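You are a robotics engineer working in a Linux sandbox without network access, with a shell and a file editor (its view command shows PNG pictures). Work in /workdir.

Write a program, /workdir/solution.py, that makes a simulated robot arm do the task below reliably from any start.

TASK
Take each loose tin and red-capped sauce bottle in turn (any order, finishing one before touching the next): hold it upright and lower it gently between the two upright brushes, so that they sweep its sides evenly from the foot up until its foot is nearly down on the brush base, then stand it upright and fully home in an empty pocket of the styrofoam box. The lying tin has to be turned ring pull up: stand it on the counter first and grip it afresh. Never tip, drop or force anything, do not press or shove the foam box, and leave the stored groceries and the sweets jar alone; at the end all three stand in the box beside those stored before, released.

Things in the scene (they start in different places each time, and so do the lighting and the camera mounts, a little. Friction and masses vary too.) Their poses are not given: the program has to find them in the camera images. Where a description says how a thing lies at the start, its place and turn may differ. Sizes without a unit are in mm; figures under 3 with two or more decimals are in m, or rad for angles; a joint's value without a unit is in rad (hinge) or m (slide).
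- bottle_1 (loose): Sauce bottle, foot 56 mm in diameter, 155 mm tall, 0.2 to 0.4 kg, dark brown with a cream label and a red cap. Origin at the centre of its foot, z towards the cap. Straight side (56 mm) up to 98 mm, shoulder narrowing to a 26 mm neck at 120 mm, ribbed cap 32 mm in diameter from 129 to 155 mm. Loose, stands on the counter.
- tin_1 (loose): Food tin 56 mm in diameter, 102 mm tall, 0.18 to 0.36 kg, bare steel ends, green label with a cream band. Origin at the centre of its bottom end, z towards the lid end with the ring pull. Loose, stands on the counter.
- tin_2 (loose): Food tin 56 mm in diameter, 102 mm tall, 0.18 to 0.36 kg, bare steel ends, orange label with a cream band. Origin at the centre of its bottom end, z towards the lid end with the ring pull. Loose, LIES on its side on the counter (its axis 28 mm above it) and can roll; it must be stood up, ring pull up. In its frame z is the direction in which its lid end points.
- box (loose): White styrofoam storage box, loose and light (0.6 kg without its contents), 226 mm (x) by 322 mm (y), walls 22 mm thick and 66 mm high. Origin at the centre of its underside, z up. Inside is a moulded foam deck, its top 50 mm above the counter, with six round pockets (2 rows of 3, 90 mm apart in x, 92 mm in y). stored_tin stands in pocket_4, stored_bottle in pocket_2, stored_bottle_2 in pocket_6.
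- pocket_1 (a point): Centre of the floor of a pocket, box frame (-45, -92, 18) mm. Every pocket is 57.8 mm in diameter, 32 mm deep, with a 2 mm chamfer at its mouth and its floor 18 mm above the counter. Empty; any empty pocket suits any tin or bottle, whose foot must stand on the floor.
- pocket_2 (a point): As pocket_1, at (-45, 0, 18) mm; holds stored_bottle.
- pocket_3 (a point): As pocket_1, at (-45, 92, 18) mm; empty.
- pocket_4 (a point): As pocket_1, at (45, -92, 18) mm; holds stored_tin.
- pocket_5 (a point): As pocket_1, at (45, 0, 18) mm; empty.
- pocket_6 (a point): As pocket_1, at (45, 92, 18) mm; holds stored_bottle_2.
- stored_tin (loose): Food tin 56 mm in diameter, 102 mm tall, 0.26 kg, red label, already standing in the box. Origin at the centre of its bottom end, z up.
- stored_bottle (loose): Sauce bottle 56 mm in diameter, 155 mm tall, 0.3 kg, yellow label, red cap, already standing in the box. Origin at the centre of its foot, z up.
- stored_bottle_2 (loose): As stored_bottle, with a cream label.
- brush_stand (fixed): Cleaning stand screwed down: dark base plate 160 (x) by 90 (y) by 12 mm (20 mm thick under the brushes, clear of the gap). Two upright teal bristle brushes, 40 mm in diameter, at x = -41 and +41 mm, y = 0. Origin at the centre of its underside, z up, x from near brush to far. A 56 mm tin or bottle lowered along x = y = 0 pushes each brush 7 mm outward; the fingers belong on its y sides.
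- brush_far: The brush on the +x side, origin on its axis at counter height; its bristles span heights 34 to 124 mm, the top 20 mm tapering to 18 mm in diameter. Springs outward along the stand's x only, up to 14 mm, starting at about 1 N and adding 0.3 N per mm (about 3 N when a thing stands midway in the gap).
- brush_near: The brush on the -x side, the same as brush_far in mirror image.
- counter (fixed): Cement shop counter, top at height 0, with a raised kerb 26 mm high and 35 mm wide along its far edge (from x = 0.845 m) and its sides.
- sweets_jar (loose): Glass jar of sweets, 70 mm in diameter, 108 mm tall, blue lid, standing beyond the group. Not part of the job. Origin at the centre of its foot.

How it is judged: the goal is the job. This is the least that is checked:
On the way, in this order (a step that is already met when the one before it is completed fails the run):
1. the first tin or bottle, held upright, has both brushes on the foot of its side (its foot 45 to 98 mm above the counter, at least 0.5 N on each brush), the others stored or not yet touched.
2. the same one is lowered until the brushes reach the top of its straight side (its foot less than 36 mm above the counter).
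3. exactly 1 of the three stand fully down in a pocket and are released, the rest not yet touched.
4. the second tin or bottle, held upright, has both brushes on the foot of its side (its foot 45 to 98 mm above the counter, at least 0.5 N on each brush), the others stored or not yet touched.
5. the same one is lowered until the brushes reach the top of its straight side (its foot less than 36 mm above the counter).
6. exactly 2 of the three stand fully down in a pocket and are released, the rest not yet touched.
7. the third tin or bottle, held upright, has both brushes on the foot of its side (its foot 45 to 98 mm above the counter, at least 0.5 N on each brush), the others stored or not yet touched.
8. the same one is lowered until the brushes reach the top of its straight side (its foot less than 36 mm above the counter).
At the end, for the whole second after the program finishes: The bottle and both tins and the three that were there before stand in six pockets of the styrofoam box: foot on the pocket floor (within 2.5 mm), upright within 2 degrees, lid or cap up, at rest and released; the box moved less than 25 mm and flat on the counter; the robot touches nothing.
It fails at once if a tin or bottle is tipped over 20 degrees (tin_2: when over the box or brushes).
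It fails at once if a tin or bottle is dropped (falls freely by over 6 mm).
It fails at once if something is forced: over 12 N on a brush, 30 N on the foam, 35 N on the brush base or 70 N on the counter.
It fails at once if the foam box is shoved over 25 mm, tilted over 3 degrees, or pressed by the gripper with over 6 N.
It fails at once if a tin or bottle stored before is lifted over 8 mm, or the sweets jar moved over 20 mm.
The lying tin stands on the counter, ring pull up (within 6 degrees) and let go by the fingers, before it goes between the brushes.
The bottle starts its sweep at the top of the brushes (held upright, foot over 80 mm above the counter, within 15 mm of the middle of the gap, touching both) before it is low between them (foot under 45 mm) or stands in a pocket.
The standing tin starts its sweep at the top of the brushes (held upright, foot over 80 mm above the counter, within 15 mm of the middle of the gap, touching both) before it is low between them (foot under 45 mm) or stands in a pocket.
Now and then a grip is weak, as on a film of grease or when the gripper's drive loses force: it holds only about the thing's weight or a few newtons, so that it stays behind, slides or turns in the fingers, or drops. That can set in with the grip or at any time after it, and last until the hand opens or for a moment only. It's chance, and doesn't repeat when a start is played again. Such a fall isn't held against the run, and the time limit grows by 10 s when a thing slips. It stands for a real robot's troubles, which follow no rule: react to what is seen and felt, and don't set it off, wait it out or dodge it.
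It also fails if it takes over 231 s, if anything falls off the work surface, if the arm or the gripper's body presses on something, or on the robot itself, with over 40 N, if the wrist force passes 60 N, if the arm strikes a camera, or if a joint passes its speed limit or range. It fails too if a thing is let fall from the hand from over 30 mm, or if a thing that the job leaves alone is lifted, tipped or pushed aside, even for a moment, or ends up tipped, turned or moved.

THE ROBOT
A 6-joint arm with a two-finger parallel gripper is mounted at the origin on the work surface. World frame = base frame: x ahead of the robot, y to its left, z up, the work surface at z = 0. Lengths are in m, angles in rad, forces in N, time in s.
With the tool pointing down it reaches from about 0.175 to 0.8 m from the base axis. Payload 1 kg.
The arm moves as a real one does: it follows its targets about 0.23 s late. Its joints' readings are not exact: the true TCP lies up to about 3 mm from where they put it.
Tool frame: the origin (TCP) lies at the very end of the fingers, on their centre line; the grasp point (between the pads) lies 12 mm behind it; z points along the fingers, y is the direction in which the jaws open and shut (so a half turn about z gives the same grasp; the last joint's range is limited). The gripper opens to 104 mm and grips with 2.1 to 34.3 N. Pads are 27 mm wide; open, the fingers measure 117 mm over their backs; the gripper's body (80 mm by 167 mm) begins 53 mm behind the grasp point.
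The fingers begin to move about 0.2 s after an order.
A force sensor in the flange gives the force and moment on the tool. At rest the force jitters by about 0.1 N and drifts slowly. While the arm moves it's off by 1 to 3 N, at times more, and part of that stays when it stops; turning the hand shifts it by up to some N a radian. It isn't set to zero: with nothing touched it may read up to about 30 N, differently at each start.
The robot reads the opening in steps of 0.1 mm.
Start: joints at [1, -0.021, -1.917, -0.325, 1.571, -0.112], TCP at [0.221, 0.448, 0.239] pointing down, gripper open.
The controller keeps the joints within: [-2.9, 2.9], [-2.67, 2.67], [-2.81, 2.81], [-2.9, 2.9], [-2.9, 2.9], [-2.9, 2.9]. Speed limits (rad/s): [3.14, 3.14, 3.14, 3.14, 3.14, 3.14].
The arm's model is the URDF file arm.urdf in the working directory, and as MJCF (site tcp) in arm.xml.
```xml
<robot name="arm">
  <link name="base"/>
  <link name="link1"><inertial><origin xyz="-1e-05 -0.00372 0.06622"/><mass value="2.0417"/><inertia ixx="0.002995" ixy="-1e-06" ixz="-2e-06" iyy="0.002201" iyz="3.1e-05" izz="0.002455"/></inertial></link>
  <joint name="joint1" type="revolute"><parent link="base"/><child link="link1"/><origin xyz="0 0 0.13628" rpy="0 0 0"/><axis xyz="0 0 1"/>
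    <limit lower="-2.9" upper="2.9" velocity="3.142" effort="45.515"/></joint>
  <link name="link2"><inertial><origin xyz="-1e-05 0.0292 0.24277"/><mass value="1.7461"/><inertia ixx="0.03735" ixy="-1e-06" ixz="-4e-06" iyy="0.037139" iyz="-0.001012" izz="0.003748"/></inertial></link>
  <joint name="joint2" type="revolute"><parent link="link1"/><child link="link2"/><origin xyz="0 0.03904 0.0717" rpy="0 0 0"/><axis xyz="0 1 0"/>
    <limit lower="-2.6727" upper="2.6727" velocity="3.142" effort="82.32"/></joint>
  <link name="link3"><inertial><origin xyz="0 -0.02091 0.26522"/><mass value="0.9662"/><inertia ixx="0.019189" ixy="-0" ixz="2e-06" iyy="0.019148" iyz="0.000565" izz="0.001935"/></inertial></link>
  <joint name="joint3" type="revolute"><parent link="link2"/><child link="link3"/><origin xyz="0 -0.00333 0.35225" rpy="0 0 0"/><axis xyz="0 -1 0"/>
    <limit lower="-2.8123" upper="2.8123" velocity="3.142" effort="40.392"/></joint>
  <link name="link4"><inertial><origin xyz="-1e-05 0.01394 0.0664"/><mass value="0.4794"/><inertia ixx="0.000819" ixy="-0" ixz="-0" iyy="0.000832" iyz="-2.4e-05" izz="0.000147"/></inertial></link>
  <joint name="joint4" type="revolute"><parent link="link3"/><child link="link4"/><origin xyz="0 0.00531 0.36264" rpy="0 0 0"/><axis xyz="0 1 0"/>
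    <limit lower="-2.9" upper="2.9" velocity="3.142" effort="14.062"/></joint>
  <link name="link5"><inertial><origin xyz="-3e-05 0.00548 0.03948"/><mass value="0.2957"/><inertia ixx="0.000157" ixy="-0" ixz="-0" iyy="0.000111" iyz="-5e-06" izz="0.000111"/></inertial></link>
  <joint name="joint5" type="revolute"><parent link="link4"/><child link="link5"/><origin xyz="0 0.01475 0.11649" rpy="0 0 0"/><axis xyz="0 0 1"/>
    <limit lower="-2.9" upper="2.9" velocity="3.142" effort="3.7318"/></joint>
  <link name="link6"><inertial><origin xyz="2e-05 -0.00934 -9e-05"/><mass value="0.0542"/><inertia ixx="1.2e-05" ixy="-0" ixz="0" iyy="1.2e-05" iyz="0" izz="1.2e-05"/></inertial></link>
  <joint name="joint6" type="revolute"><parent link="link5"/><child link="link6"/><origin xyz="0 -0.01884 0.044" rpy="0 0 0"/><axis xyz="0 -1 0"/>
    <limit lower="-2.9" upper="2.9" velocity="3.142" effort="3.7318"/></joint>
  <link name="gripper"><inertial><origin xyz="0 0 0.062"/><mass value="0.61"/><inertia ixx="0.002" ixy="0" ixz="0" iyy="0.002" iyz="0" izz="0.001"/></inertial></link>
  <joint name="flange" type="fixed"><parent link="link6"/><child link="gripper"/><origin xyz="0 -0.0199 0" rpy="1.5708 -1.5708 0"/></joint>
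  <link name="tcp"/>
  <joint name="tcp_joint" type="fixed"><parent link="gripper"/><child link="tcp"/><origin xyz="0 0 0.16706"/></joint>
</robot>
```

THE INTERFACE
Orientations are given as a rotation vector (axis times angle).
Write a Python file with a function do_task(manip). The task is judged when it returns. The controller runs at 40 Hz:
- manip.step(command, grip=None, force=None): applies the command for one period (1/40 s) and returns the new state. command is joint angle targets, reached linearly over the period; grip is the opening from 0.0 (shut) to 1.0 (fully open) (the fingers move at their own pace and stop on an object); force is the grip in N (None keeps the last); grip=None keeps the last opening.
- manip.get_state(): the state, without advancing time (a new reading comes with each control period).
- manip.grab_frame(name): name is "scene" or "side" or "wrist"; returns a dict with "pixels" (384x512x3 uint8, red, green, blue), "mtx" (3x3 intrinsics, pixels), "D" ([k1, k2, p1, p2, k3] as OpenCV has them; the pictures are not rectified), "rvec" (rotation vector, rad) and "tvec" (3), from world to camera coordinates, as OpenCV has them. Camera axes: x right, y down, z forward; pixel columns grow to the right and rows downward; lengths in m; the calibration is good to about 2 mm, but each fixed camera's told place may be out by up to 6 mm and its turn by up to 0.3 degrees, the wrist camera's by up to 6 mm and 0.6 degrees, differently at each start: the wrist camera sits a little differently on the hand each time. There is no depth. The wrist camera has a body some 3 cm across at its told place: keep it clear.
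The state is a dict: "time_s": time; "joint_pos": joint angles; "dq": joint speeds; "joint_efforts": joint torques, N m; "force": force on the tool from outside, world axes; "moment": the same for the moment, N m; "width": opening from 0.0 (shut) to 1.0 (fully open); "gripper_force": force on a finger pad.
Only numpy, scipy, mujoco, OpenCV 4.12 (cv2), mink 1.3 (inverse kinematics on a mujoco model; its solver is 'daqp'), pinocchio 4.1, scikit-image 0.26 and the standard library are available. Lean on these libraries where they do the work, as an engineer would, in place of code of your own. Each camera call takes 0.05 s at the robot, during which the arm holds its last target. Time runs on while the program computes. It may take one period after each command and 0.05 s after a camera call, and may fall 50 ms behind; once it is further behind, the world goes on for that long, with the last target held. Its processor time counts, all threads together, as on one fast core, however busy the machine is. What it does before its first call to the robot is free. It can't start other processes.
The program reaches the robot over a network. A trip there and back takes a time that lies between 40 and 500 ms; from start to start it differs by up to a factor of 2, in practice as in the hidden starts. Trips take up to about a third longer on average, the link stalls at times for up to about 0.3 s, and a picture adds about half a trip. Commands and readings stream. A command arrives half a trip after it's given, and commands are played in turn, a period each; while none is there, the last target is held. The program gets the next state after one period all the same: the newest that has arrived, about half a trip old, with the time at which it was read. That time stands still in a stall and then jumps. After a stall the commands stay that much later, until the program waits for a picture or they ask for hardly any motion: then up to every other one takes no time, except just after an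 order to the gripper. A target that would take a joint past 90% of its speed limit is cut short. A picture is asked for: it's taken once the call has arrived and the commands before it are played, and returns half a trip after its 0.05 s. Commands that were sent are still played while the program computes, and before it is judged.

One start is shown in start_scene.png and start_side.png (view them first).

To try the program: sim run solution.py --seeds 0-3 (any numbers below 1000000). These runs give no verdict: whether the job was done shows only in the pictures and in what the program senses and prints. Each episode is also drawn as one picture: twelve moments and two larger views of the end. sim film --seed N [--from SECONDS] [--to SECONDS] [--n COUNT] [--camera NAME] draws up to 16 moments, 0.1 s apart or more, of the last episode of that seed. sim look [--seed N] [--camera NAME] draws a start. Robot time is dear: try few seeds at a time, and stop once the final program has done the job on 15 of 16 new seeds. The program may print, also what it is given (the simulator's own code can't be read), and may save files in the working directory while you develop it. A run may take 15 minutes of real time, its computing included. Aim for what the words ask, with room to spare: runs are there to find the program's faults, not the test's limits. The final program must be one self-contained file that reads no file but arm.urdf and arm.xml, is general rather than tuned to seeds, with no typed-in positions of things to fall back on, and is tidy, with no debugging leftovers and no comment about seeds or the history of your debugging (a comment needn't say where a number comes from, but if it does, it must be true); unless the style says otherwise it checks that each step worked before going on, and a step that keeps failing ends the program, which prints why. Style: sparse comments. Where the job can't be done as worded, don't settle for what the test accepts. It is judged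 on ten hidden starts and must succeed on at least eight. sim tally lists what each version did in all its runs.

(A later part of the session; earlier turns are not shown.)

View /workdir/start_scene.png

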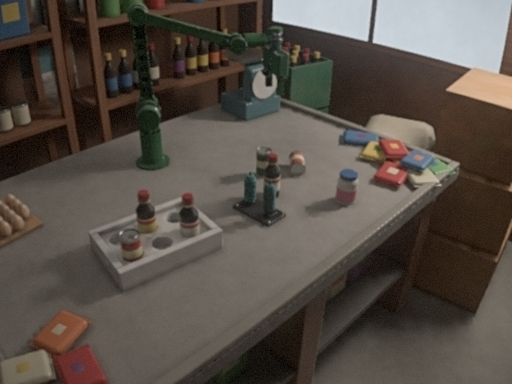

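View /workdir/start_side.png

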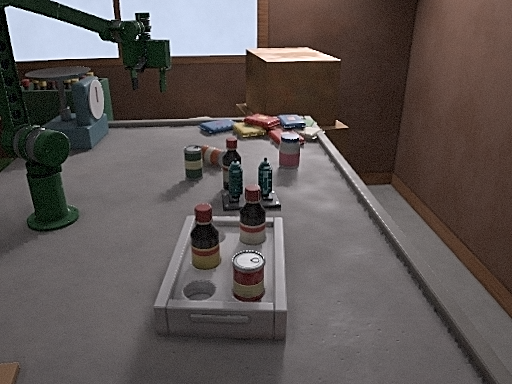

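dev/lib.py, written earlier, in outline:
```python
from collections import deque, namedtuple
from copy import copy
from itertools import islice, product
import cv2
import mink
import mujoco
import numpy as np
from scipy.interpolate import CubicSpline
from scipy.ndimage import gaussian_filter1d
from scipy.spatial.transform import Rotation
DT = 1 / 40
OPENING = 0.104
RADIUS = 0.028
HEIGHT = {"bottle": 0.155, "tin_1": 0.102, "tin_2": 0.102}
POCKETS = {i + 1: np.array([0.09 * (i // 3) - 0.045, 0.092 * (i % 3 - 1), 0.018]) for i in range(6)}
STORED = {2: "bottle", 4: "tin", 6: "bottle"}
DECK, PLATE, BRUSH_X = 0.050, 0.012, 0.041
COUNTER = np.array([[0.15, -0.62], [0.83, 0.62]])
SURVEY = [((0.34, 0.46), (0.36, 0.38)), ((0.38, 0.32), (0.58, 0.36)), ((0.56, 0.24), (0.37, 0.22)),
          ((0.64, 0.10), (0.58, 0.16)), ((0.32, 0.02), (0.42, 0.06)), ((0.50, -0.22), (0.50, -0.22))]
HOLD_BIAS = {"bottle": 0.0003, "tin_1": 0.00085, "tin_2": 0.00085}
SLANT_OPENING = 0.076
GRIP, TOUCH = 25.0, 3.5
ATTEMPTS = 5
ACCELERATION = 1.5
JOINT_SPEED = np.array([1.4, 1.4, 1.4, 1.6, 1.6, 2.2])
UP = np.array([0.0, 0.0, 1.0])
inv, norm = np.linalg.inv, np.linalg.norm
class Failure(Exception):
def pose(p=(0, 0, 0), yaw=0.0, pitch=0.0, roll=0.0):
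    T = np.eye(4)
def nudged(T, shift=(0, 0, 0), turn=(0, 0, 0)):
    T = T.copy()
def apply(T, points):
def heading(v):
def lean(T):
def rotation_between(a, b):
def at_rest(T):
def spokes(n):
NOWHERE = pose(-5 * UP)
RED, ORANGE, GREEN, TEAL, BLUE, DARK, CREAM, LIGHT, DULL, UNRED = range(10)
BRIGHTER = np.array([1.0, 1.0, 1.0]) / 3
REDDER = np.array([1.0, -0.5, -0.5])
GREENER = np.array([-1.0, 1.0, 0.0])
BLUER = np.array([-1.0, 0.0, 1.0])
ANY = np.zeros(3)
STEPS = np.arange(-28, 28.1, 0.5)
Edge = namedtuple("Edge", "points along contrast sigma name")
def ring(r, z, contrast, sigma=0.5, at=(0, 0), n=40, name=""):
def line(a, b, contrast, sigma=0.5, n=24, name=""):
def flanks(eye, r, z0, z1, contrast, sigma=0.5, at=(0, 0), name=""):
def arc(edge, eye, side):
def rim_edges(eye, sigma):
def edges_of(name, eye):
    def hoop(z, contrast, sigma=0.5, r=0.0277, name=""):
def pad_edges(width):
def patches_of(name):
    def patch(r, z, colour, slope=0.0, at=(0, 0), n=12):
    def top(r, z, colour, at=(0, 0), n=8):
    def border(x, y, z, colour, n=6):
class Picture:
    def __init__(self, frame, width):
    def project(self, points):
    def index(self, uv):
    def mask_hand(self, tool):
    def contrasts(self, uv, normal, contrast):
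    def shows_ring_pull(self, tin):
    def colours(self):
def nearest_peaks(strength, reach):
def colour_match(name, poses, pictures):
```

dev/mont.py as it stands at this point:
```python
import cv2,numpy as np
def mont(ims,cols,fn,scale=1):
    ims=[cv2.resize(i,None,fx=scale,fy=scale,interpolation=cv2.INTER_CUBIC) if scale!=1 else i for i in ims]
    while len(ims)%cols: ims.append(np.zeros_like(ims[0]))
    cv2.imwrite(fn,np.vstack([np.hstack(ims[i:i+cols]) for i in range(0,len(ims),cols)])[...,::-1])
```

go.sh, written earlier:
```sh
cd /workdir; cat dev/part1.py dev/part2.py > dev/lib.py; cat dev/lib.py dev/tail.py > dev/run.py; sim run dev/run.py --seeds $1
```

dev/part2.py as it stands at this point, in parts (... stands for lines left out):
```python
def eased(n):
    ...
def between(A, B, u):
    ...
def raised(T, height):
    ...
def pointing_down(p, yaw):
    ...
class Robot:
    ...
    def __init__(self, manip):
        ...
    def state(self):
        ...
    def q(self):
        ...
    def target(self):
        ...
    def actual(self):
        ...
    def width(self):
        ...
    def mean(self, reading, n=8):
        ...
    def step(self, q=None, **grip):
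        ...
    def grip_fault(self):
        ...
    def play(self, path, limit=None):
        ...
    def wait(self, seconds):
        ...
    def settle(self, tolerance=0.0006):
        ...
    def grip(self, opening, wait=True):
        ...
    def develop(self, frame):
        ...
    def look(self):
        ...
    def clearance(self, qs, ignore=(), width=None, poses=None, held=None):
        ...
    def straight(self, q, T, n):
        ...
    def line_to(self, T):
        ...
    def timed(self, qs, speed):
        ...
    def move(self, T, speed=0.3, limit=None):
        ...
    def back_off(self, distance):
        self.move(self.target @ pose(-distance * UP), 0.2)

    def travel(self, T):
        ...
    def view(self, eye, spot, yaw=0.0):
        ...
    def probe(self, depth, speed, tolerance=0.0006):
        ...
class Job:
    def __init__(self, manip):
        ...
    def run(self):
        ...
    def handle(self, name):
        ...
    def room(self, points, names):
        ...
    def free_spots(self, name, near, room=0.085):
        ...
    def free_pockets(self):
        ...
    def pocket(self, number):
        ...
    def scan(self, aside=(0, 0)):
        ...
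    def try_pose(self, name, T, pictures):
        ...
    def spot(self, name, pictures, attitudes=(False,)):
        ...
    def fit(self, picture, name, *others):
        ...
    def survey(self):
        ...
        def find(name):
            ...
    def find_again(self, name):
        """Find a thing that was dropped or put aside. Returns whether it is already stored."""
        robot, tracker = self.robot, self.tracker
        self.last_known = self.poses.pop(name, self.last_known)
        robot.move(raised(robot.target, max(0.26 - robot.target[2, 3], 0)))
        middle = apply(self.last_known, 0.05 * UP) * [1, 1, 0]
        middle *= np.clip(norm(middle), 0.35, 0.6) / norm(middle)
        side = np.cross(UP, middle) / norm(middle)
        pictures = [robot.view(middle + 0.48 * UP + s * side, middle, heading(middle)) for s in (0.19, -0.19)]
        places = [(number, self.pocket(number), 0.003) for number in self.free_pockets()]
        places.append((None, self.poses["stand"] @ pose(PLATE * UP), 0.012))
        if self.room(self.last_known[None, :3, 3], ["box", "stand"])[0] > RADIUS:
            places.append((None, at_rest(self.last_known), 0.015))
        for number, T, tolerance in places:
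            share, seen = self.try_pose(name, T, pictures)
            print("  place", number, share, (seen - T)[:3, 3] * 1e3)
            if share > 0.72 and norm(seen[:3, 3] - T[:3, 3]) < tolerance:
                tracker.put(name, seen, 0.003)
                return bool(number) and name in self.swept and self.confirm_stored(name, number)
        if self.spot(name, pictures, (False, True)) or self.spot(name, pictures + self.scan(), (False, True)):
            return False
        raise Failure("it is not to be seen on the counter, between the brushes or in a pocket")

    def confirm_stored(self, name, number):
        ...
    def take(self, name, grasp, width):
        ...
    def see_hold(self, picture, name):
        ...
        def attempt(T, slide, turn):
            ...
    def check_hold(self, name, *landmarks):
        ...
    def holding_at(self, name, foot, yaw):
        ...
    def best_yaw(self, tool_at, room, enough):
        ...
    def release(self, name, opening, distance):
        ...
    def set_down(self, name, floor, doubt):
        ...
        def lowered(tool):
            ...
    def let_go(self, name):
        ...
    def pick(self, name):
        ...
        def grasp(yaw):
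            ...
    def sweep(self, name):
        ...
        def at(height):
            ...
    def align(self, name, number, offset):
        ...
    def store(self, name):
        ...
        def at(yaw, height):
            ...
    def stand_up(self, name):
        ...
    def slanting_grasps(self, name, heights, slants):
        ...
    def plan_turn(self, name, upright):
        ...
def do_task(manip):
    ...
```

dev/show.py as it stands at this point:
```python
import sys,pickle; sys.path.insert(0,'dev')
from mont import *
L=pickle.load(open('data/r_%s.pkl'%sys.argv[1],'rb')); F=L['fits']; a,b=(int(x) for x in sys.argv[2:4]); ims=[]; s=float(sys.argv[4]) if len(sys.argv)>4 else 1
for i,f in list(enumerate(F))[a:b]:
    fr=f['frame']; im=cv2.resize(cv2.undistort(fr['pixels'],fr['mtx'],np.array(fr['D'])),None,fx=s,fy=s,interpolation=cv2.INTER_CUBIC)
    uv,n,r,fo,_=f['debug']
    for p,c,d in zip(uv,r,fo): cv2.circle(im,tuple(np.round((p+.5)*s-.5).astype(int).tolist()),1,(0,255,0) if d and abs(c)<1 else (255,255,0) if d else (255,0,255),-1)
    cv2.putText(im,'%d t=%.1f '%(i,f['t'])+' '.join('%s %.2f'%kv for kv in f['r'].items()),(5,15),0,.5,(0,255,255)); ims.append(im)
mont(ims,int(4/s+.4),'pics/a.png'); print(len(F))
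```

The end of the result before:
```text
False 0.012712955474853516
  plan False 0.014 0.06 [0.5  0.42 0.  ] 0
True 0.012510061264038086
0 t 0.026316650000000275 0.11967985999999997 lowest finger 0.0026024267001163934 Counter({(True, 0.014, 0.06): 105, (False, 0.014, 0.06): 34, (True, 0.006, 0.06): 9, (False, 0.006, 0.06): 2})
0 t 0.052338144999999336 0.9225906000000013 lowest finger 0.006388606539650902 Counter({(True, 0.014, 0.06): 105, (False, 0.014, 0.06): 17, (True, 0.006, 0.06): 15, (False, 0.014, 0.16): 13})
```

```bash
cd /workdir; cat > dev/faults.json <<'E'
[[["bottle",2.8,"open",0.6]],
 [["tin_2L",3.2,"open",0.6],["tin_1",17.5,"grease",99]],
 [["tin_2L",2.5,"grease",99],["bottle",9.5,"grease",99]],
 [["tin_1",12.3,"grease",99],["bottle",15.5,"drive",99]]]
E
bash dev/go.sh 14-17 > dev/out.txt 2>&1; grep -v -e 'spot' -e 'ring 0' dev/out.txt | grep -v -E '^ +hold [0-9. ]+\[[^]]*\] *$' | cut -c1-170
```

```text
seed 14: ran (54.48 s, 1.99 s of it while the program computed)
  peaks (forces smoothed over 0.04 s; joint_speed as a share of its limit): {'wrist_N': 4.24, 'joint_speed': 0.68}
  printed:
    FAULTS [['bottle', 2.8, 'open', 0.6]]
    INJECT ['bottle', 2.8, 'open', 0.6] 25.3833
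    bottle at 27 s: it slipped out of the fingers
      place 3 0.0 [0. 0. 0.]
      place 1 0.0 [0. 0. 0.]
      place 5 0.4 [11.22 -2.03  0.  ]
      place None 0.2655350978135788 [-8.03 -1.3   0.  ]
    bottle at 34 s: there is no room to pick it up
      place 3 0.0 [0. 0. 0.]
      place 1 0.0 [0. 0. 0.]
      place 5 0.0 [0. 0. 0.]
      place None 0.1749487704918033 [2.35 8.   0.  ]
      place None 0.9401608125264495 [-0.17  0.72  0.  ]
    bottle at 40 s: there is no room to pick it up
      place 3 0.0 [0. 0. 0.]
      place 1 0.0 [0. 0. 0.]
      place 5 0.0 [0. 0. 0.]
      place None 0.1507440476190476 [-0.12  6.57  0.  ]
      place None 0.9421286500211595 [0.   0.48 0.  ]
    bottle at 46 s: there is no room to pick it up
      place 3 0.0 [0. 0. 0.]
      place 1 0.0 [0. 0. 0.]
      place 5 0.0 [0. 0. 0.]
      place None 0.140625 [1.61 6.93 0.  ]
      place None 0.9404993652137114 [-0.07  0.4   0.  ]
    bottle at 53 s: there is no room to pick it up
    Gave up: bottle could not be stored in 5 attempts
    LOG 20
seed 15: ran (100.51 s, 1.17 s of it while the program computed)
  peaks (forces smoothed over 0.04 s; joint_speed as a share of its limit): {'wrist_N': 7.21, 'joint_speed': 0.68}
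  printed:
    FAULTS [['tin_2L', 3.2, 'open', 0.6], ['tin_1', 17.5, 'grease', 99]]
      error [-0.1  -0.   -0.14]
      seat -0.00953897486244415 (array([-1.08,  0.56,  5.4 ]), array([ 0.09,  0.3 , -0.  ]))
      stored [ 0.5  -0.21 -0.03]
      error [-0.28  0.06 -0.16]
    INJECT ['tin_1', 17.5, 'grease', 99] 72.7083
      seat -0.5573674827469288 (array([-1.33,  0.86,  6.05]), array([ 0.14,  0.27, -0.01]))
      stored [ 0.39  0.08 -2.01]
      plan True 0.014 0.06 [0.44 0.44 0.  ] 0.6
    INJECT ['tin_2L', 3.2, 'open', 0.6] 93.5167
    tin_2 at 95 s: the grip went weak
    tin_2 at 97 s: a straight move leaves the arm's reach
    tin_2 at 98 s: a straight move leaves the arm's reach
    tin_2 at 98 s: a straight move leaves the arm's reach
    tin_2 at 99 s: a straight move leaves the arm's reach
    Gave up: tin_2 could not be stored in 5 attempts
    LOG 21
seed 16: ran (144.86 s, 1.27 s of it while the program computed)
  peaks (forces smoothed over 0.04 s; joint_speed as a share of its limit): {'wrist_N': 8.09, 'joint_speed': 0.67}
  printed:
    FAULTS [['tin_1', 12.3, 'grease', 99], ['bottle', 15.5, 'drive', 99]]
      hold 23.7 0.86 3.72 1.22 [-3.85  0.03  8.69] bottle at 24 s: it moved in the fingers
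      hold 24.4 0.86 3.71 1.00 [0.11 0.   0.59]   down -4.00000062886674 None
      place 3 0.0 [0. 0. 0.]
      place 1 0.0 [0. 0. 0.]
      place 5 0.0 [0. 0. 0.]
      place None 0.39622641509433965 [-2.27 16.3   0.  ]
      place None 0.9537556802993852 [-2.49 -2.32  0.  ]
      error [-0.01 -0.18 -0.11]
    INJECT ['bottle', 15.5, 'drive', 99] 52.9667
      seat 0.14376520114514624 (array([-0.69, -0.04,  5.08]), array([0.05, 0.17, 0.01]))
      stored [ 0.07  0.19 -0.  ]
    INJECT ['tin_1', 12.3, 'grease', 99] 79.45
      error [-0.01  0.32 -0.2 ]
      seat -0.44426153286794556 (array([-1.07,  0.6 ,  5.03]), array([0.12, 0.26, 0.01]))
      stored [ 0.41 -0.02 -1.25]
      plan True 0.014 0.06 [0.44 0.44 0.  ] -0.6
      hold 105.8 0.74 2.73 1.01 [0.24 0.01 0.03]   down -0.17669754714901703 (array([-1.12, -0.93,  5.87]), array([0.53, 0.48, 0.2 ]))
      error [-0.08 -0.05 -0.1 ]
      seat -0.3512417835448145 (array([-3.32,  1.14,  6.78]), array([ 0.18,  0.67, -0.02]))
      stored [ 0.41 -0.19 -1.76]
    All three are swept and stand in the box.
    LOG 22
seed 17: ran (168.0 s, 1.63 s of it while the program computed)
  peaks (forces smoothed over 0.04 s; joint_speed as a share of its limit): {'wrist_N': 7.53, 'joint_speed': 0.69}
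  printed:
    FAULTS [['tin_2L', 2.5, 'grease', 99], ['bottle', 9.5, 'grease', 99]]
    INJECT ['bottle', 9.5, 'grease', 99] 31.9
      hold 33.2 0.84 3.48 1.46 [-0.5   0.07 11.4 ] bottle at 33 s: it moved in the fingers
      hold 36.4 0.70 3.19 0.99 [-0.33  0.11  0.92]   down 0.3321433219996839 (array([-0.61, -0.35,  5.79]), array([-0.16,  0.09, -0.01]))
      place 3 0.20588235294117646 [-17.25   5.94   0.  ]
      place 1 0.3333333333333333 [-2.98  1.38  0.  ]
      place 5 0.5 [  1.75 -12.97   0.  ]
      place None 0.24025974025974026 [14.37 -5.24  0.  ]
      place None 0.9856814449917899 [-0.81 -1.66  0.  ]
      error [ 0.07 -0.11 -0.15]
      seat -0.28339706464264314 (array([-1.28,  0.51,  5.64]), array([0.09, 0.32, 0.02]))
      stored [-0.07 -0.13 -0.49]
      error [-0.32  0.06 -0.23]
      seat -0.3442805221402223 (array([-1.5 ,  0.21,  5.55]), array([ 0.1 ,  0.31, -0.01]))
      stored [ 0.57 -0.51 -0.63]
      plan True 0.014 0.06 [0.34 0.3  0.  ] 1.2
      hold 107.4 0.95 3.34 1.78 [-7.62  0.17  5.67] tin_2 at 107 s: it moved in the fingers
      hold 108.1 0.96 3.33 1.00 [-0.59  0.06  0.55] INJECT ['tin_2L', 2.5, 'grease', 99] 108.425
      down 3.1560232085043984 (array([-1.75, -0.89,  5.95]), array([-0.69, -0.24, -0.2 ]))
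      place 5 0.0 [0. 0. 0.]
      place None 0.19318181818181818 [-5.66 -4.86  0.  ]
      place None 0.920483193277311 [-0.55 -1.2   0.  ]
      plan True 0.014 0.06 [0.34 0.3  0.  ] 1.2
      hold 129.0 0.78 2.84 1.01 [ 0.01 -0.12  0.21]   down -0.3764541848932379 (array([-0.24, -0.55,  6.82]), array([-0.4 ,  1.  ,  0.15]))
      error [ 0.12 -0.1  -0.17]
      seat 0.04880628197184711 (array([-1.42,  0.15,  5.32]), array([ 0.04,  0.38, -0.01]))
      stored [ 0.56 -0.28 -1.62]
    All three are swept and stand in the box.
    LOG 23
seed 14 drawn, picture: /workdir/pics/film_40_14.png
seed 15 drawn, picture: /workdir/pics/film_40_15.png
seed 16 drawn, picture: /workdir/pics/film_40_16.png
seed 17 drawn, picture: /workdir/pics/film_40_17.png
4 run
```

```bash
cd /workdir; sim film --seed 14 --from 24 --to 36 --n 8 --camera scene; sim film --seed 15 --from 91 --to 100 --n 12 --camera scene; python3 - <<'E'
import sys,pickle; sys.path.insert(0,'dev')
from lib import *
np.set_printoptions(precision=3,suppress=True,linewidth=200)
for n,T in pickle.load(open('data/r_20.pkl','rb'))['fits'][-1]['poses'].items(): print(n,T[:3,3],T[:3,2],heading(T[:3,0]))
m=Model()
S=[c for c in pickle.load(open('data/r_21.pkl','rb'))['calls'] if c[0]=='step' and c[1]['time_s']>92.5]
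for c in S[::8]: T=m.fk(c[1]['joint_pos']); print('%.1f'%c[1]['time_s'],T[:3,3],T[:3,2],c[2],'%.3f %.1f'%(c[1]['width']*.104,c[1]['gripper_force']))
E
```

```text
picture: /workdir/pics/part_0_14.png
picture: /workdir/pics/part_1_15.png
mount [ 0.07   0.015 -0.146] [-0.254  0.004  0.967] 1.570219245354822
box [ 0.488 -0.161  0.   ] [0. 0. 1.] 0.28806409320464044
stand [0.56  0.176 0.   ] [0. 0. 1.] -2.921140815152307
jar [0.685 0.306 0.   ] [0. 0. 1.] 0.0
tin_1 [0.532 0.3   0.   ] [0. 0. 1.] 0.0
tin_2 [0.453 0.357 0.028] [-0.712  0.703 -0.   ] 2.362630452291646
bottle [0.466 0.277 0.028] [0.304 0.953 0.   ] 1.261383911007103
92.5 [0.436 0.473 0.027] [ 0.439 -0.35  -0.828] [ 0.919  0.66  -1.655 -0.732  0.975  1.585] 0.056 25.0
92.7 [0.437 0.473 0.049] [ 0.44  -0.349 -0.828] [ 0.919  0.648 -1.653 -0.719  0.976  1.585] 0.056 25.0
92.9 [0.437 0.474 0.07 ] [ 0.441 -0.347 -0.828] [ 0.916  0.646 -1.654 -0.717  0.987  1.576] 0.056 25.0
93.1 [0.436 0.474 0.073] [ 0.437 -0.346 -0.83 ] [ 0.903  0.636 -1.655 -0.712  1.03   1.545] 0.056 25.0
93.3 [0.435 0.475 0.074] [ 0.421 -0.335 -0.843] [ 0.878  0.618 -1.654 -0.694  1.115  1.487] 0.056 25.0
93.5 [0.436 0.473 0.075] [ 0.38  -0.312 -0.871] [ 0.839  0.597 -1.645 -0.652  1.24   1.4  ] 0.056 25.0
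93.7 [0.435 0.469 0.075] [ 0.306 -0.273 -0.912] [ 0.788  0.582 -1.619 -0.573  1.395  1.289] 0.056 25.0
93.9 [0.437 0.466 0.075] [ 0.236 -0.239 -0.942] [ 0.73   0.583 -1.567 -0.449  1.563  1.156] 0.056 25.0
94.1 [0.434 0.465 0.076] [ 0.114 -0.182 -0.977] [ 0.673  0.608 -1.486 -0.28   1.723  1.006] 0.057 25.0
94.3 [0.434 0.461 0.079] [-0.04  -0.117 -0.992] [ 0.626  0.658 -1.376 -0.078  1.855  0.847] 0.060 25.0
94.5 [0.434 0.457 0.082] [-0.226 -0.054 -0.973] [ 0.591  0.727 -1.247  0.136  1.952  0.691] 0.060 25.0
94.7 [0.434 0.453 0.082] [-0.355 -0.018 -0.935] [ 0.568  0.803 -1.116  0.332  2.013  0.557] 0.060 25.0
94.9 [0.435 0.447 0.084] [-0.558  0.028 -0.829] [ 0.555  0.868 -1.009  0.48   2.046  0.46 ] 0.015 0.0
95.1 [0.434 0.444 0.085] [-0.647  0.044 -0.761] [ 0.552  0.889 -0.974  0.526  2.054  0.43 ] 0.000 0.0
95.3 [0.434 0.442 0.086] [-0.72   0.051 -0.693] [ 0.552  0.889 -0.974  0.526  2.054  0.43 ] 0.000 0.0
95.5 [0.433 0.44  0.086] [-0.769  0.054 -0.637] [ 0.552  0.889 -0.974  0.526  2.054  0.43 ] 0.000 0.0
95.7 [0.432 0.441 0.086] [-0.786  0.056 -0.615] [ 0.552  0.889 -0.974  0.526  2.054  0.43 ] 0.010 0.0
95.9 [0.431 0.441 0.084] [-0.792  0.057 -0.608] [ 0.552  0.889 -0.974  0.526  2.054  0.43 ] 0.016 0.0
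96.1 [0.43  0.442 0.084] [-0.793  0.057 -0.606] [ 0.552  0.89  -0.972  0.527  2.054  0.43 ] 0.016 0.0
96.3 [0.43  0.442 0.084] [-0.794  0.057 -0.606] [ 0.543  0.912 -0.906  0.574  2.047  0.423] 0.016 0.0
96.5 [0.431 0.443 0.086] [-0.794  0.055 -0.605] [ 0.524  0.976 -0.734  0.688  2.033  0.409] 0.016 0.0
96.7 [0.444 0.444 0.096] [-0.795  0.053 -0.605] [ 0.508  1.054 -0.545  0.805  2.022  0.397] 0.016 0.0
96.9 [0.469 0.443 0.115] [-0.794  0.054 -0.606] [ 0.505  1.079 -0.488  0.838  2.019  0.395] 0.016 0.0
97.1 [0.487 0.439 0.127] [-0.793  0.057 -0.607] [ 0.505  1.079 -0.488  0.838  2.019  0.395] 0.016 0.0
97.3 [0.492 0.439 0.131] [-0.794  0.057 -0.606] [ 0.505  1.079 -0.488  0.838  2.019  0.395] 0.021 0.0
97.5 [0.493 0.438 0.132] [-0.794  0.057 -0.605] [ 0.505  1.079 -0.488  0.838  2.019  0.395] 0.032 0.0
97.7 [0.493 0.438 0.132] [-0.794  0.057 -0.606] [ 0.505  1.079 -0.488  0.838  2.019  0.395] 0.032 0.0
97.9 [0.493 0.438 0.132] [-0.794  0.057 -0.605] [ 0.505  1.079 -0.488  0.838  2.019  0.395] 0.032 0.0
98.1 [0.493 0.438 0.132] [-0.794  0.057 -0.605] [ 0.505  1.079 -0.488  0.838  2.019  0.395] 0.047 0.0
98.3 [0.493 0.438 0.132] [-0.794  0.057 -0.606] [ 0.505  1.079 -0.488  0.838  2.019  0.395] 0.048 0.0
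98.5 [0.493 0.438 0.132] [-0.794  0.057 -0.606] [ 0.505  1.079 -0.488  0.838  2.019  0.395] 0.048 0.0
98.7 [0.493 0.438 0.132] [-0.794  0.057 -0.606] [ 0.505  1.079 -0.488  0.838  2.019  0.395] 0.053 0.0
98.9 [0.493 0.438 0.132] [-0.794  0.057 -0.606] [ 0.505  1.079 -0.488  0.838  2.019  0.395] 0.064 0.0
```

View /workdir/pics/part_0_14.png

View /workdir/pics/part_1_15.png

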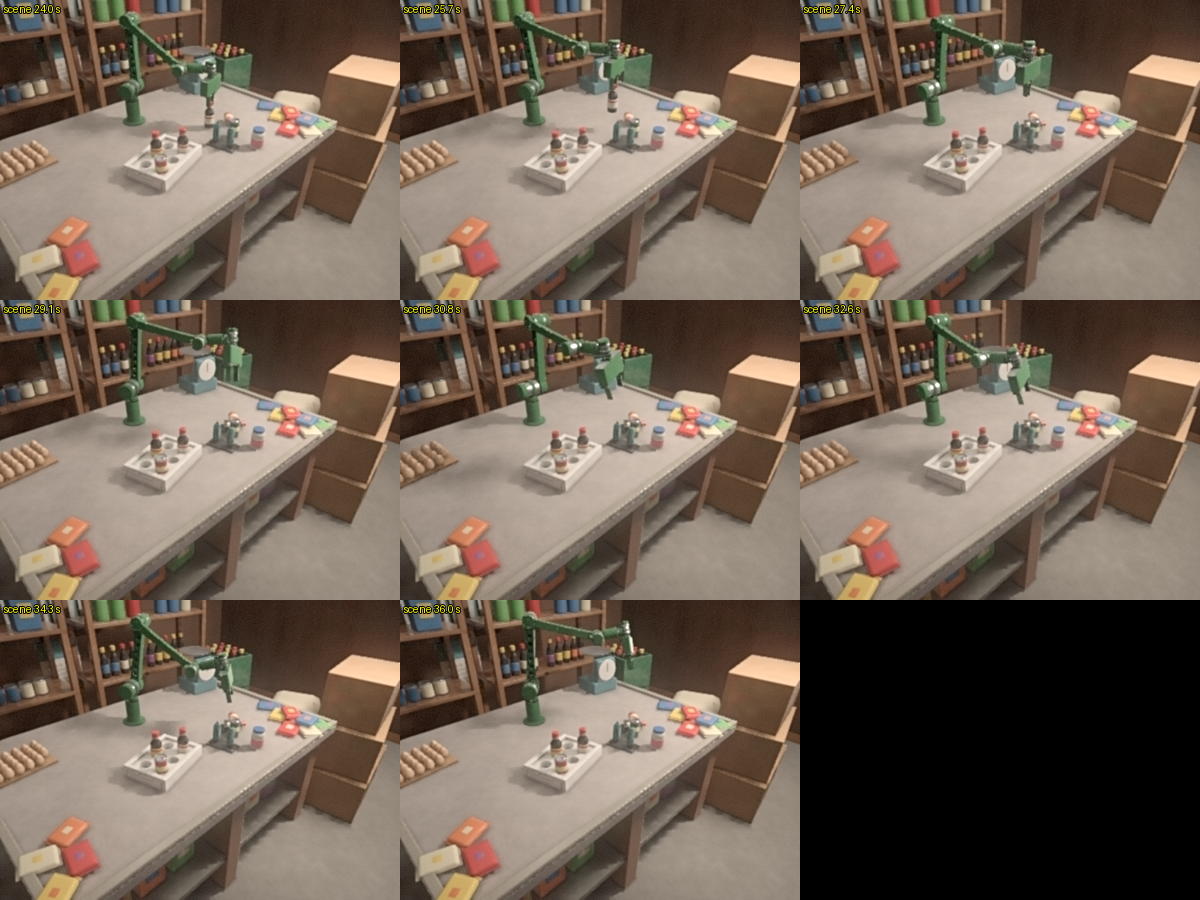

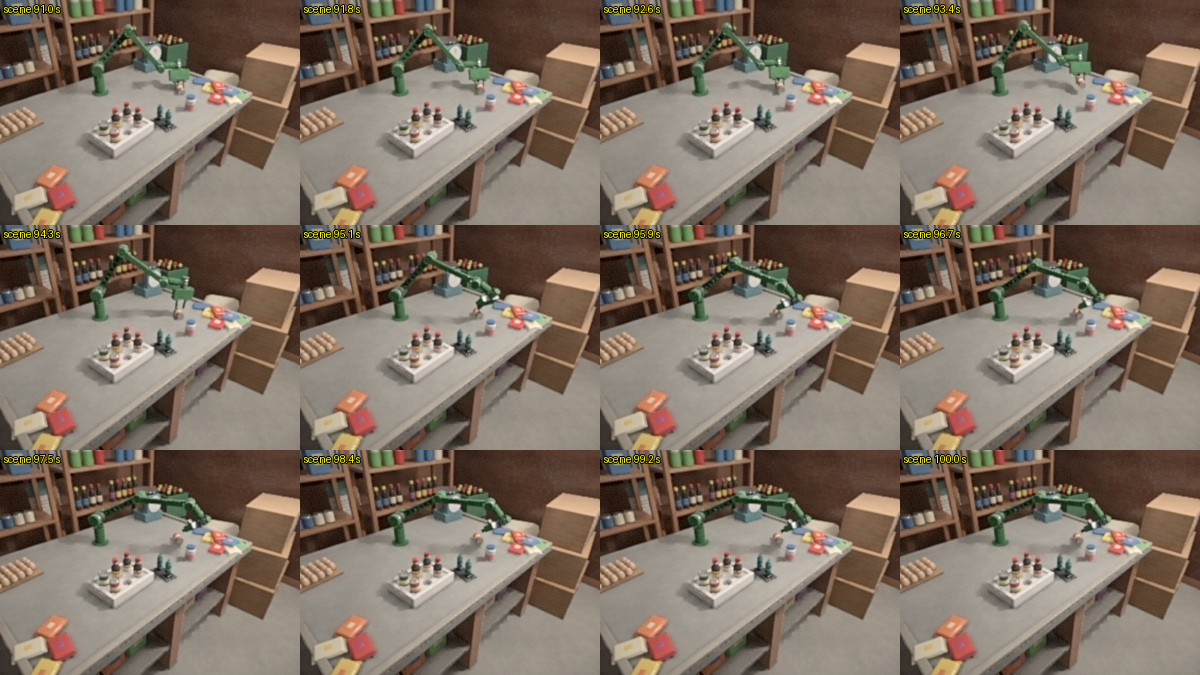

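```bash
cd /workdir; python3 - <<'E'
s=open('dev/part2.py').read()
def rep(a,b):
    global s
    assert s.count(a)==1,(a,s.count(a)); s=s.replace(a,b)
rep('''        self.move(self.target @ pose(-distance * UP), 0.2)
''','''        """Draw the hand back along the fingers, as far as the arm's reach allows."""
        for share in (1, 0.7, 0.4):
            qs = self.straight(self.q, self.target @ pose(-share * distance * UP), 5)
            if qs is not None:
                return self.play(self.timed(qs, 0.2))

    def rise_to(self, height):
        """Lift the hand straight up or, if that is out of reach, by the shoulder alone."""
        start = self.target
        rise = height - start[2, 3]
        if rise > 0:
            qs = self.straight(self.q, raised(start, rise), 8)
            if qs is None:
                qs = np.linspace(self.q, self.q - [0, rise / norm(start[:2, 3]), 0, 0, 0, 0], 3)
            self.play(self.timed(qs, 0.3))
''')
rep("robot.move(raised(robot.target, max(0.26 - robot.target[2, 3], 0)))","robot.rise_to(0.26)")
open('dev/part2.py','w').write(s)
E
cat > dev/faults.json <<'E'
[[["bottle",2.6,"open",0.6]],
 [["tin_2L",3.2,"open",0.6]],
 [["bottle",13.0,"open",0.6]],
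 [["tin_2L",2.6,"open",0.6],["tin_1",3.3,"open",0.6]]]
E
bash dev/go.sh 18-21 > dev/out.txt 2>&1; grep -v -e 'ring 0' -e place dev/out.txt | grep -v -E '^ +hold [0-9. ]+\[[^]]*\] *$' | cut -c1-170
```

```text
seed 18: ran (121.48 s, 3.62 s of it while the program computed)
  peaks (forces smoothed over 0.04 s; joint_speed as a share of its limit): {'wrist_N': 7.15, 'joint_speed': 0.66}
  printed:
    FAULTS [['tin_2L', 2.6, 'open', 0.6], ['tin_1', 3.3, 'open', 0.6]]
      spot box [0.48 0.24 0.  ] 0.0 38.8 0.21 []
      spot box [ 0.51 -0.26  0.  ] 0.0 37.0 0.54 []
      spot box [0.61 0.43 0.  ] 0.0 35.5 0.24 []
      spot box [0.53 0.27 0.  ] 0.0 33.9 0.17 []
      spot box [ 0.46 -0.33  0.  ] 0.0 95.6 0.96 []
      spot stand [0.5  0.12 0.  ] 0.0 229.3 1.00 []
      spot jar [0.68 0.35 0.  ] 0.0 64.7 1.00 []
      spot bottle [0.43 0.23 0.  ] 0.0 141.8 0.93 []
      spot tin_1 [0.52 0.31 0.  ] 0.0 37.5 0.84 []
      spot tin_2 [0.37 0.26 0.03] 1.6 145.5 0.97 [0.61]
      error [-0.27 -0.08 -0.11]
      seat -0.27977512595386833 (array([-1.04,  0.43,  5.49]), array([ 0.18,  0.29, -0.01]))
      stored [-0.2   0.09 -0.71]
    INJECT ['tin_1', 3.3, 'open', 0.6] 69.2167
      hold 70.2 0.15 0.75 1.12 [-0.07  0.06  0.01] tin_1 at 70 s: it is not seen in the hand
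    tin_1 at 71 s: it slipped out of the fingers
      spot tin_1 [ 0.81 -0.21  0.03] 1.6 1.3 0.40 [0.33]
      spot tin_1 [ 0.76 -0.19  0.  ] 0.0 -3.5 0.26 []
      spot tin_1 [ 0.81 -0.21  0.03] 1.6 1.3 0.40 [0.33]
      spot tin_1 [ 0.73 -0.27  0.03] 1.6 0.9 0.57 [0.53]
      spot tin_1 [ 0.76 -0.29  0.  ] 0.0 -1.8 0.42 []
      spot tin_1 [ 0.77 -0.19  0.  ] 0.0 -5.1 0.23 []
    tin_1 at 87 s: it is not to be seen on the counter, between the brushes or in a pocket
      spot tin_1 [ 0.81 -0.21  0.03] 1.6 1.3 0.50 [0.33]
      spot tin_1 [ 0.76 -0.19  0.  ] 0.0 -3.5 0.22 []
      spot tin_1 [ 0.82 -0.23  0.03] 1.6 2.2 0.63 [0.63]
      spot tin_1 [ 0.73 -0.27  0.03] 1.6 1.0 0.57 [0.5]
      spot tin_1 [ 0.76 -0.29  0.  ] 0.0 -1.8 0.40 []
      spot tin_1 [ 0.77 -0.18  0.  ] 0.0 -5.0 0.22 []
    tin_1 at 103 s: it is not to be seen on the counter, between the brushes or in a pocket
      spot tin_1 [ 0.81 -0.21  0.03] 1.6 1.3 0.43 [0.33]
      spot tin_1 [ 0.77 -0.19  0.  ] 0.0 -3.5 0.27 []
      spot tin_1 [ 0.82 -0.23  0.03] 1.6 2.1 0.63 [0.6]
      spot tin_1 [ 0.73 -0.27  0.03] 1.6 0.9 0.63 [0.53]
      spot tin_1 [ 0.76 -0.29  0.  ] 0.0 -1.8 0.39 []
      spot tin_1 [ 0.77 -0.19  0.  ] 0.0 -5.0 0.26 []
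    tin_1 at 120 s: it is not to be seen on the counter, between the brushes or in a pocket
    Gave up: tin_1 could not be stored in 5 attempts
    LOG 24
seed 19: ran (148.27 s, 1.47 s of it while the program computed)
  peaks (forces smoothed over 0.04 s; joint_speed as a share of its limit): {'wrist_N': 7.25, 'joint_speed': 0.69}
  printed:
    FAULTS [['tin_2L', 3.2, 'open', 0.6]]
      spot box [ 0.56 -0.21  0.  ] 0.0 74.4 0.98 []
      spot stand [0.62 0.18 0.  ] 0.0 85.0 0.97 []
      spot jar [0.7 0.4 0. ] 0.0 28.6 0.98 []
      spot bottle [0.41 0.12 0.  ] 0.0 68.9 0.98 []
      spot tin_1 [0.65 0.31 0.  ] 0.0 20.7 0.95 []
      spot tin_2 [0.37 0.27 0.03] 1.6 60.0 0.94 [0.58]
      error [-0.05 -0.23 -0.3 ]
      seat 0.12415600857137998 (array([-1.37,  0.04,  5.4 ]), array([0.06, 0.29, 0.01]))
      stored [ 0.38 -0.17 -0.14]
      error [-0.16  0.35 -0.24]
      seat -0.5218857120744824 (array([-0.93,  0.92,  5.53]), array([ 0.14,  0.34, -0.01]))
      stored [ 0.72 -0.54 -1.23]
      spot tin_2 [0.37 0.27 0.03] 1.6 18.1 1.00 [0.62]
      plan True 0.014 0.06 [0.34 0.3  0.  ] 0
    INJECT ['tin_2L', 3.2, 'open', 0.6] 90.4583
    tin_2 at 92 s: it slipped out of the fingers
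      spot tin_2 [0.34 0.3  0.03] 1.6 33.9 0.94 [0.58]
      spot tin_2 [0.34 0.3  0.03] 1.6 18.2 0.98 [0.61]
      plan True 0.014 0.06 [0.3  0.34 0.  ] 0
      hold 109.7 0.81 2.60 1.00 [-0.07 -0.07  0.33]   down -0.5265320103642126 (array([-0.51, -1.75,  6.04]), array([0.47, 0.74, 0.23]))
      error [-0.04 -0.07 -0.19]
      seat 0.10124413345022343 (array([-1.03,  0.23,  5.26]), array([ 0.05,  0.35, -0.01]))
      stored [ 0.5  -0.24 -1.61]
    All three are swept and stand in the box.
    LOG 25
seed 20: ran (171.81 s, 1.93 s of it while the program computed)
  peaks (forces smoothed over 0.04 s; joint_speed as a share of its limit): {'wrist_N': 7.76, 'joint_speed': 0.67}
  printed:
    FAULTS [['bottle', 13.0, 'open', 0.6]]
      spot box [ 0.55 -0.3   0.  ] 0.0 63.4 0.97 []
      spot stand [ 0.49 -0.06  0.  ] 0.0 75.7 1.00 []
      spot jar [0.64 0.35 0.  ] 0.0 44.9 1.00 []
      spot bottle [0.49 0.18 0.  ] 0.0 79.1 0.99 []
      spot tin_1 [0.42 0.1  0.  ] 0.0 15.2 0.94 []
      spot tin_2 [0.41 0.35 0.03] 1.6 74.1 0.92 [0.58]
    INJECT ['bottle', 13.0, 'open', 0.6] 35.0
      error [-1.55  1.02  9.5 ]
    bottle at 38 s: it slipped out of the fingers
      stored [-0.51  0.58 -0.58]
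      error [-0.08  0.18 -0.34]
      seat 0.8614433423328738 (array([-1.9 ,  1.42,  5.33]), array([0.28, 0.41, 0.02]))
      stored [ 0.8  -0.31 -1.48]
      spot tin_2 [0.41 0.35 0.03] 1.6 18.1 0.99 [0.61]
      plan True 0.014 0.06 [0.36 0.38 0.  ] 0
      hold 87.0 0.75 2.67 1.00 [ 0.3  -0.09  0.03]   down -0.4389783768740316 (array([-1.47, -1.45,  6.38]), array([0.3 , 0.91, 0.27]))
      error [-0.19  0.01 -0.06]
      seat 2.8382620353886168 (array([-0.91,  0.8 ,  4.84]), array([ 0.11,  0.16, -0.01]))
    tin_2 at 120 s: it jammed short of the pocket's floor
      hold 125.0 0.89 2.55 0.99 [1.68 0.15 2.42]   down 0.3945154346680496 (array([-1.29,  1.09,  6.39]), array([0.27, 0.26, 0.02]))
      hold 139.9 0.91 2.76 1.38 [-0.05  0.05  9.21] tin_2 at 140 s: it moved in the fingers
      hold 140.6 0.95 2.80 0.99 [ 0.79 -0.05  1.24]   down -0.5728686994985605 (array([0.19, 0.69, 4.41]), array([ 0.12,  0.01, -0.  ]))
      error [-0.12 -0.11 -0.07]
      seat -0.11583050683569573 (array([-1.06,  0.34,  5.37]), array([0.16, 0.23, 0.02]))
      stored [ 0.64 -0.11 -1.64]
    All three are swept and stand in the box.
    LOG 27
seed 21: ran (150.3 s, 1.45 s of it while the program computed)
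  peaks (forces smoothed over 0.04 s; joint_speed as a share of its limit): {'wrist_N': 6.27, 'joint_speed': 0.7}
  printed:
    FAULTS [['bottle', 2.6, 'open', 0.6]]
      spot box [ 0.51 -0.34  0.  ] 0.0 43.2 0.96 []
      spot stand [0.46 0.15 0.  ] 0.0 95.9 1.00 []
      spot jar [0.62 0.29 0.  ] 0.0 57.3 1.00 []
      spot bottle [0.61 0.14 0.  ] 0.0 69.2 0.96 []
      spot tin_1 [0.49 0.28 0.  ] 0.0 13.3 0.83 []
      spot tin_2 [0.57 0.4  0.03] 1.6 68.4 0.95 [0.58]
    INJECT ['bottle', 2.6, 'open', 0.6] 24.775
    bottle at 26 s: it slipped out of the fingers
      spot bottle [0.61 0.14 0.  ] 0.0 36.1 0.97 []
      error [-0.02  0.06 -0.23]
      seat 0.34736822574660264 (array([-1.06,  0.68,  5.07]), array([0.08, 0.17, 0.01]))
      stored [-0.66  0.62 -1.03]
      error [-0.27  0.34 -0.28]
      error [ 0.03 -0.21  0.48]
      seat -0.24514043834109045 (array([-0.47,  0.62,  5.35]), array([ 0.16,  0.26, -0.  ]))
      stored [ 0.25 -0.63 -1.16]
      spot tin_2 [0.57 0.4  0.03] 1.6 18.4 0.98 [0.61]
      plan True 0.014 0.06 [0.42 0.4  0.  ] -0.6
      hold 109.1 0.71 2.55 1.00 [ 0.41 -0.07  0.6 ]   down -0.4995556890418362 (array([-0.47, -1.14,  5.62]), array([ 0.59, -0.01,  0.05]))
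      error [-0.31 -0.04 -0.25]
      seat -0.16843034658053924 (array([-0.2 ,  0.75,  5.24]), array([ 0.22,  0.2 , -0.  ]))
      stored [ 0.09 -0.57 -2.76]
    All three are swept and stand in the box.
    LOG 26
seed 18 drawn, picture: /workdir/pics/film_44_18.png
seed 19 drawn, picture: /workdir/pics/film_44_19.png
seed 20 drawn, picture: /workdir/pics/film_44_20.png
seed 21 drawn, picture: /workdir/pics/film_44_21.png
4 run
```

```bash
cd /workdir; awk '/seed 20: ran/,/LOG/' dev/out.txt | grep -v spot | sed -n 25,60p | cut -c1-140; sim film --seed 18 --from 68.5 --to 74 --n 8 --camera side; python3 - <<'E'
import sys,pickle; sys.path.insert(0,'dev')
from mont import *
L=pickle.load(open('data/r_24.pkl','rb')); fr=[c[1]['pixels'] for c in L['calls'] if c[0]=='frame']
print(len(fr)); mont(fr[:7]+fr[-8:-3],4,'pics/a.png')
E
```

View /workdir/pics/a.png

```text
      stored [ 0.8  -0.31 -1.48]
      plan True 0.014 0.06 [0.36 0.38 0.  ] 0
      hold 83.5 0.97 3.39 1.00 [ 0.18  0.   -0.06] 
      hold 87.0 0.75 2.67 1.00 [ 0.3  -0.09  0.03]   down -0.4389783768740316 (array([-1.47, -1.45,  6.38]), array([0.3 , 0.91, 0.27]))
      ring 0.07407407407407407
      hold 97.3 0.87 2.92 1.00 [ 0.87 -0.02  0.35] 
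      hold 100.5 0.91 2.65 0.99 [0.84 0.08 2.42] 
      hold 105.0 0.91 3.07 0.99 [0.6  0.05 2.15] 
      hold 107.7 0.91 2.63 1.01 [0.84 0.09 2.38] 
      hold 111.1 0.83 2.25 1.02 [0.7  0.08 2.66] 
      hold 112.6 0.87 2.28 1.05 [0.72 0.15 2.62] 
      error [-0.19  0.01 -0.06]
      seat 2.8382620353886168 (array([-0.91,  0.8 ,  4.84]), array([ 0.11,  0.16, -0.01]))
    tin_2 at 120 s: it jammed short of the pocket's floor
      hold 125.0 0.89 2.55 0.99 [1.68 0.15 2.42]   down 0.3945154346680496 (array([-1.29,  1.09,  6.39]), array([0.27, 0.26, 0.02]))
      place 5 0.09615384615384616 [-1.05  3.19  0.  ]
      place None 0.32075471698113206 [-15.08   3.23   0.  ]
      place None 0.9069444444444444 [-0.25  0.43  0.  ]
      ring 0.08826790862719007
      hold 139.9 0.91 2.76 1.38 [-0.05  0.05  9.21] tin_2 at 140 s: it moved in the fingers
      hold 140.6 0.95 2.80 0.99 [ 0.79 -0.05  1.24]   down -0.5728686994985605 (array([0.19, 0.69, 4.41]), array([ 0.12,  0.01, -0.  ]))
      place 5 0.09433962264150944 [-2.92 -1.17  0.  ]
      place None 0.2777777777777778 [-13.28   5.14   0.  ]
      place None 0.9131944444444444 [-0.21  0.41  0.  ]
      ring 0.09137280993568418
      hold 153.8 0.97 2.67 1.00 [0.59 0.03 0.65] 
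      hold 157.9 0.90 2.31 1.01 [0.59 0.06 0.49] 
      hold 159.3 0.90 2.35 1.01 [0.61 0.06 0.89] 
      error [-0.12 -0.11 -0.07]
      seat -0.11583050683569573 (array([-1.06,  0.34,  5.37]), array([0.16, 0.23, 0.02]))
      stored [ 0.64 -0.11 -1.64]
    All three are swept and stand in the box.
    LOG 27
picture: /workdir/pics/part_2_18.png
51
```

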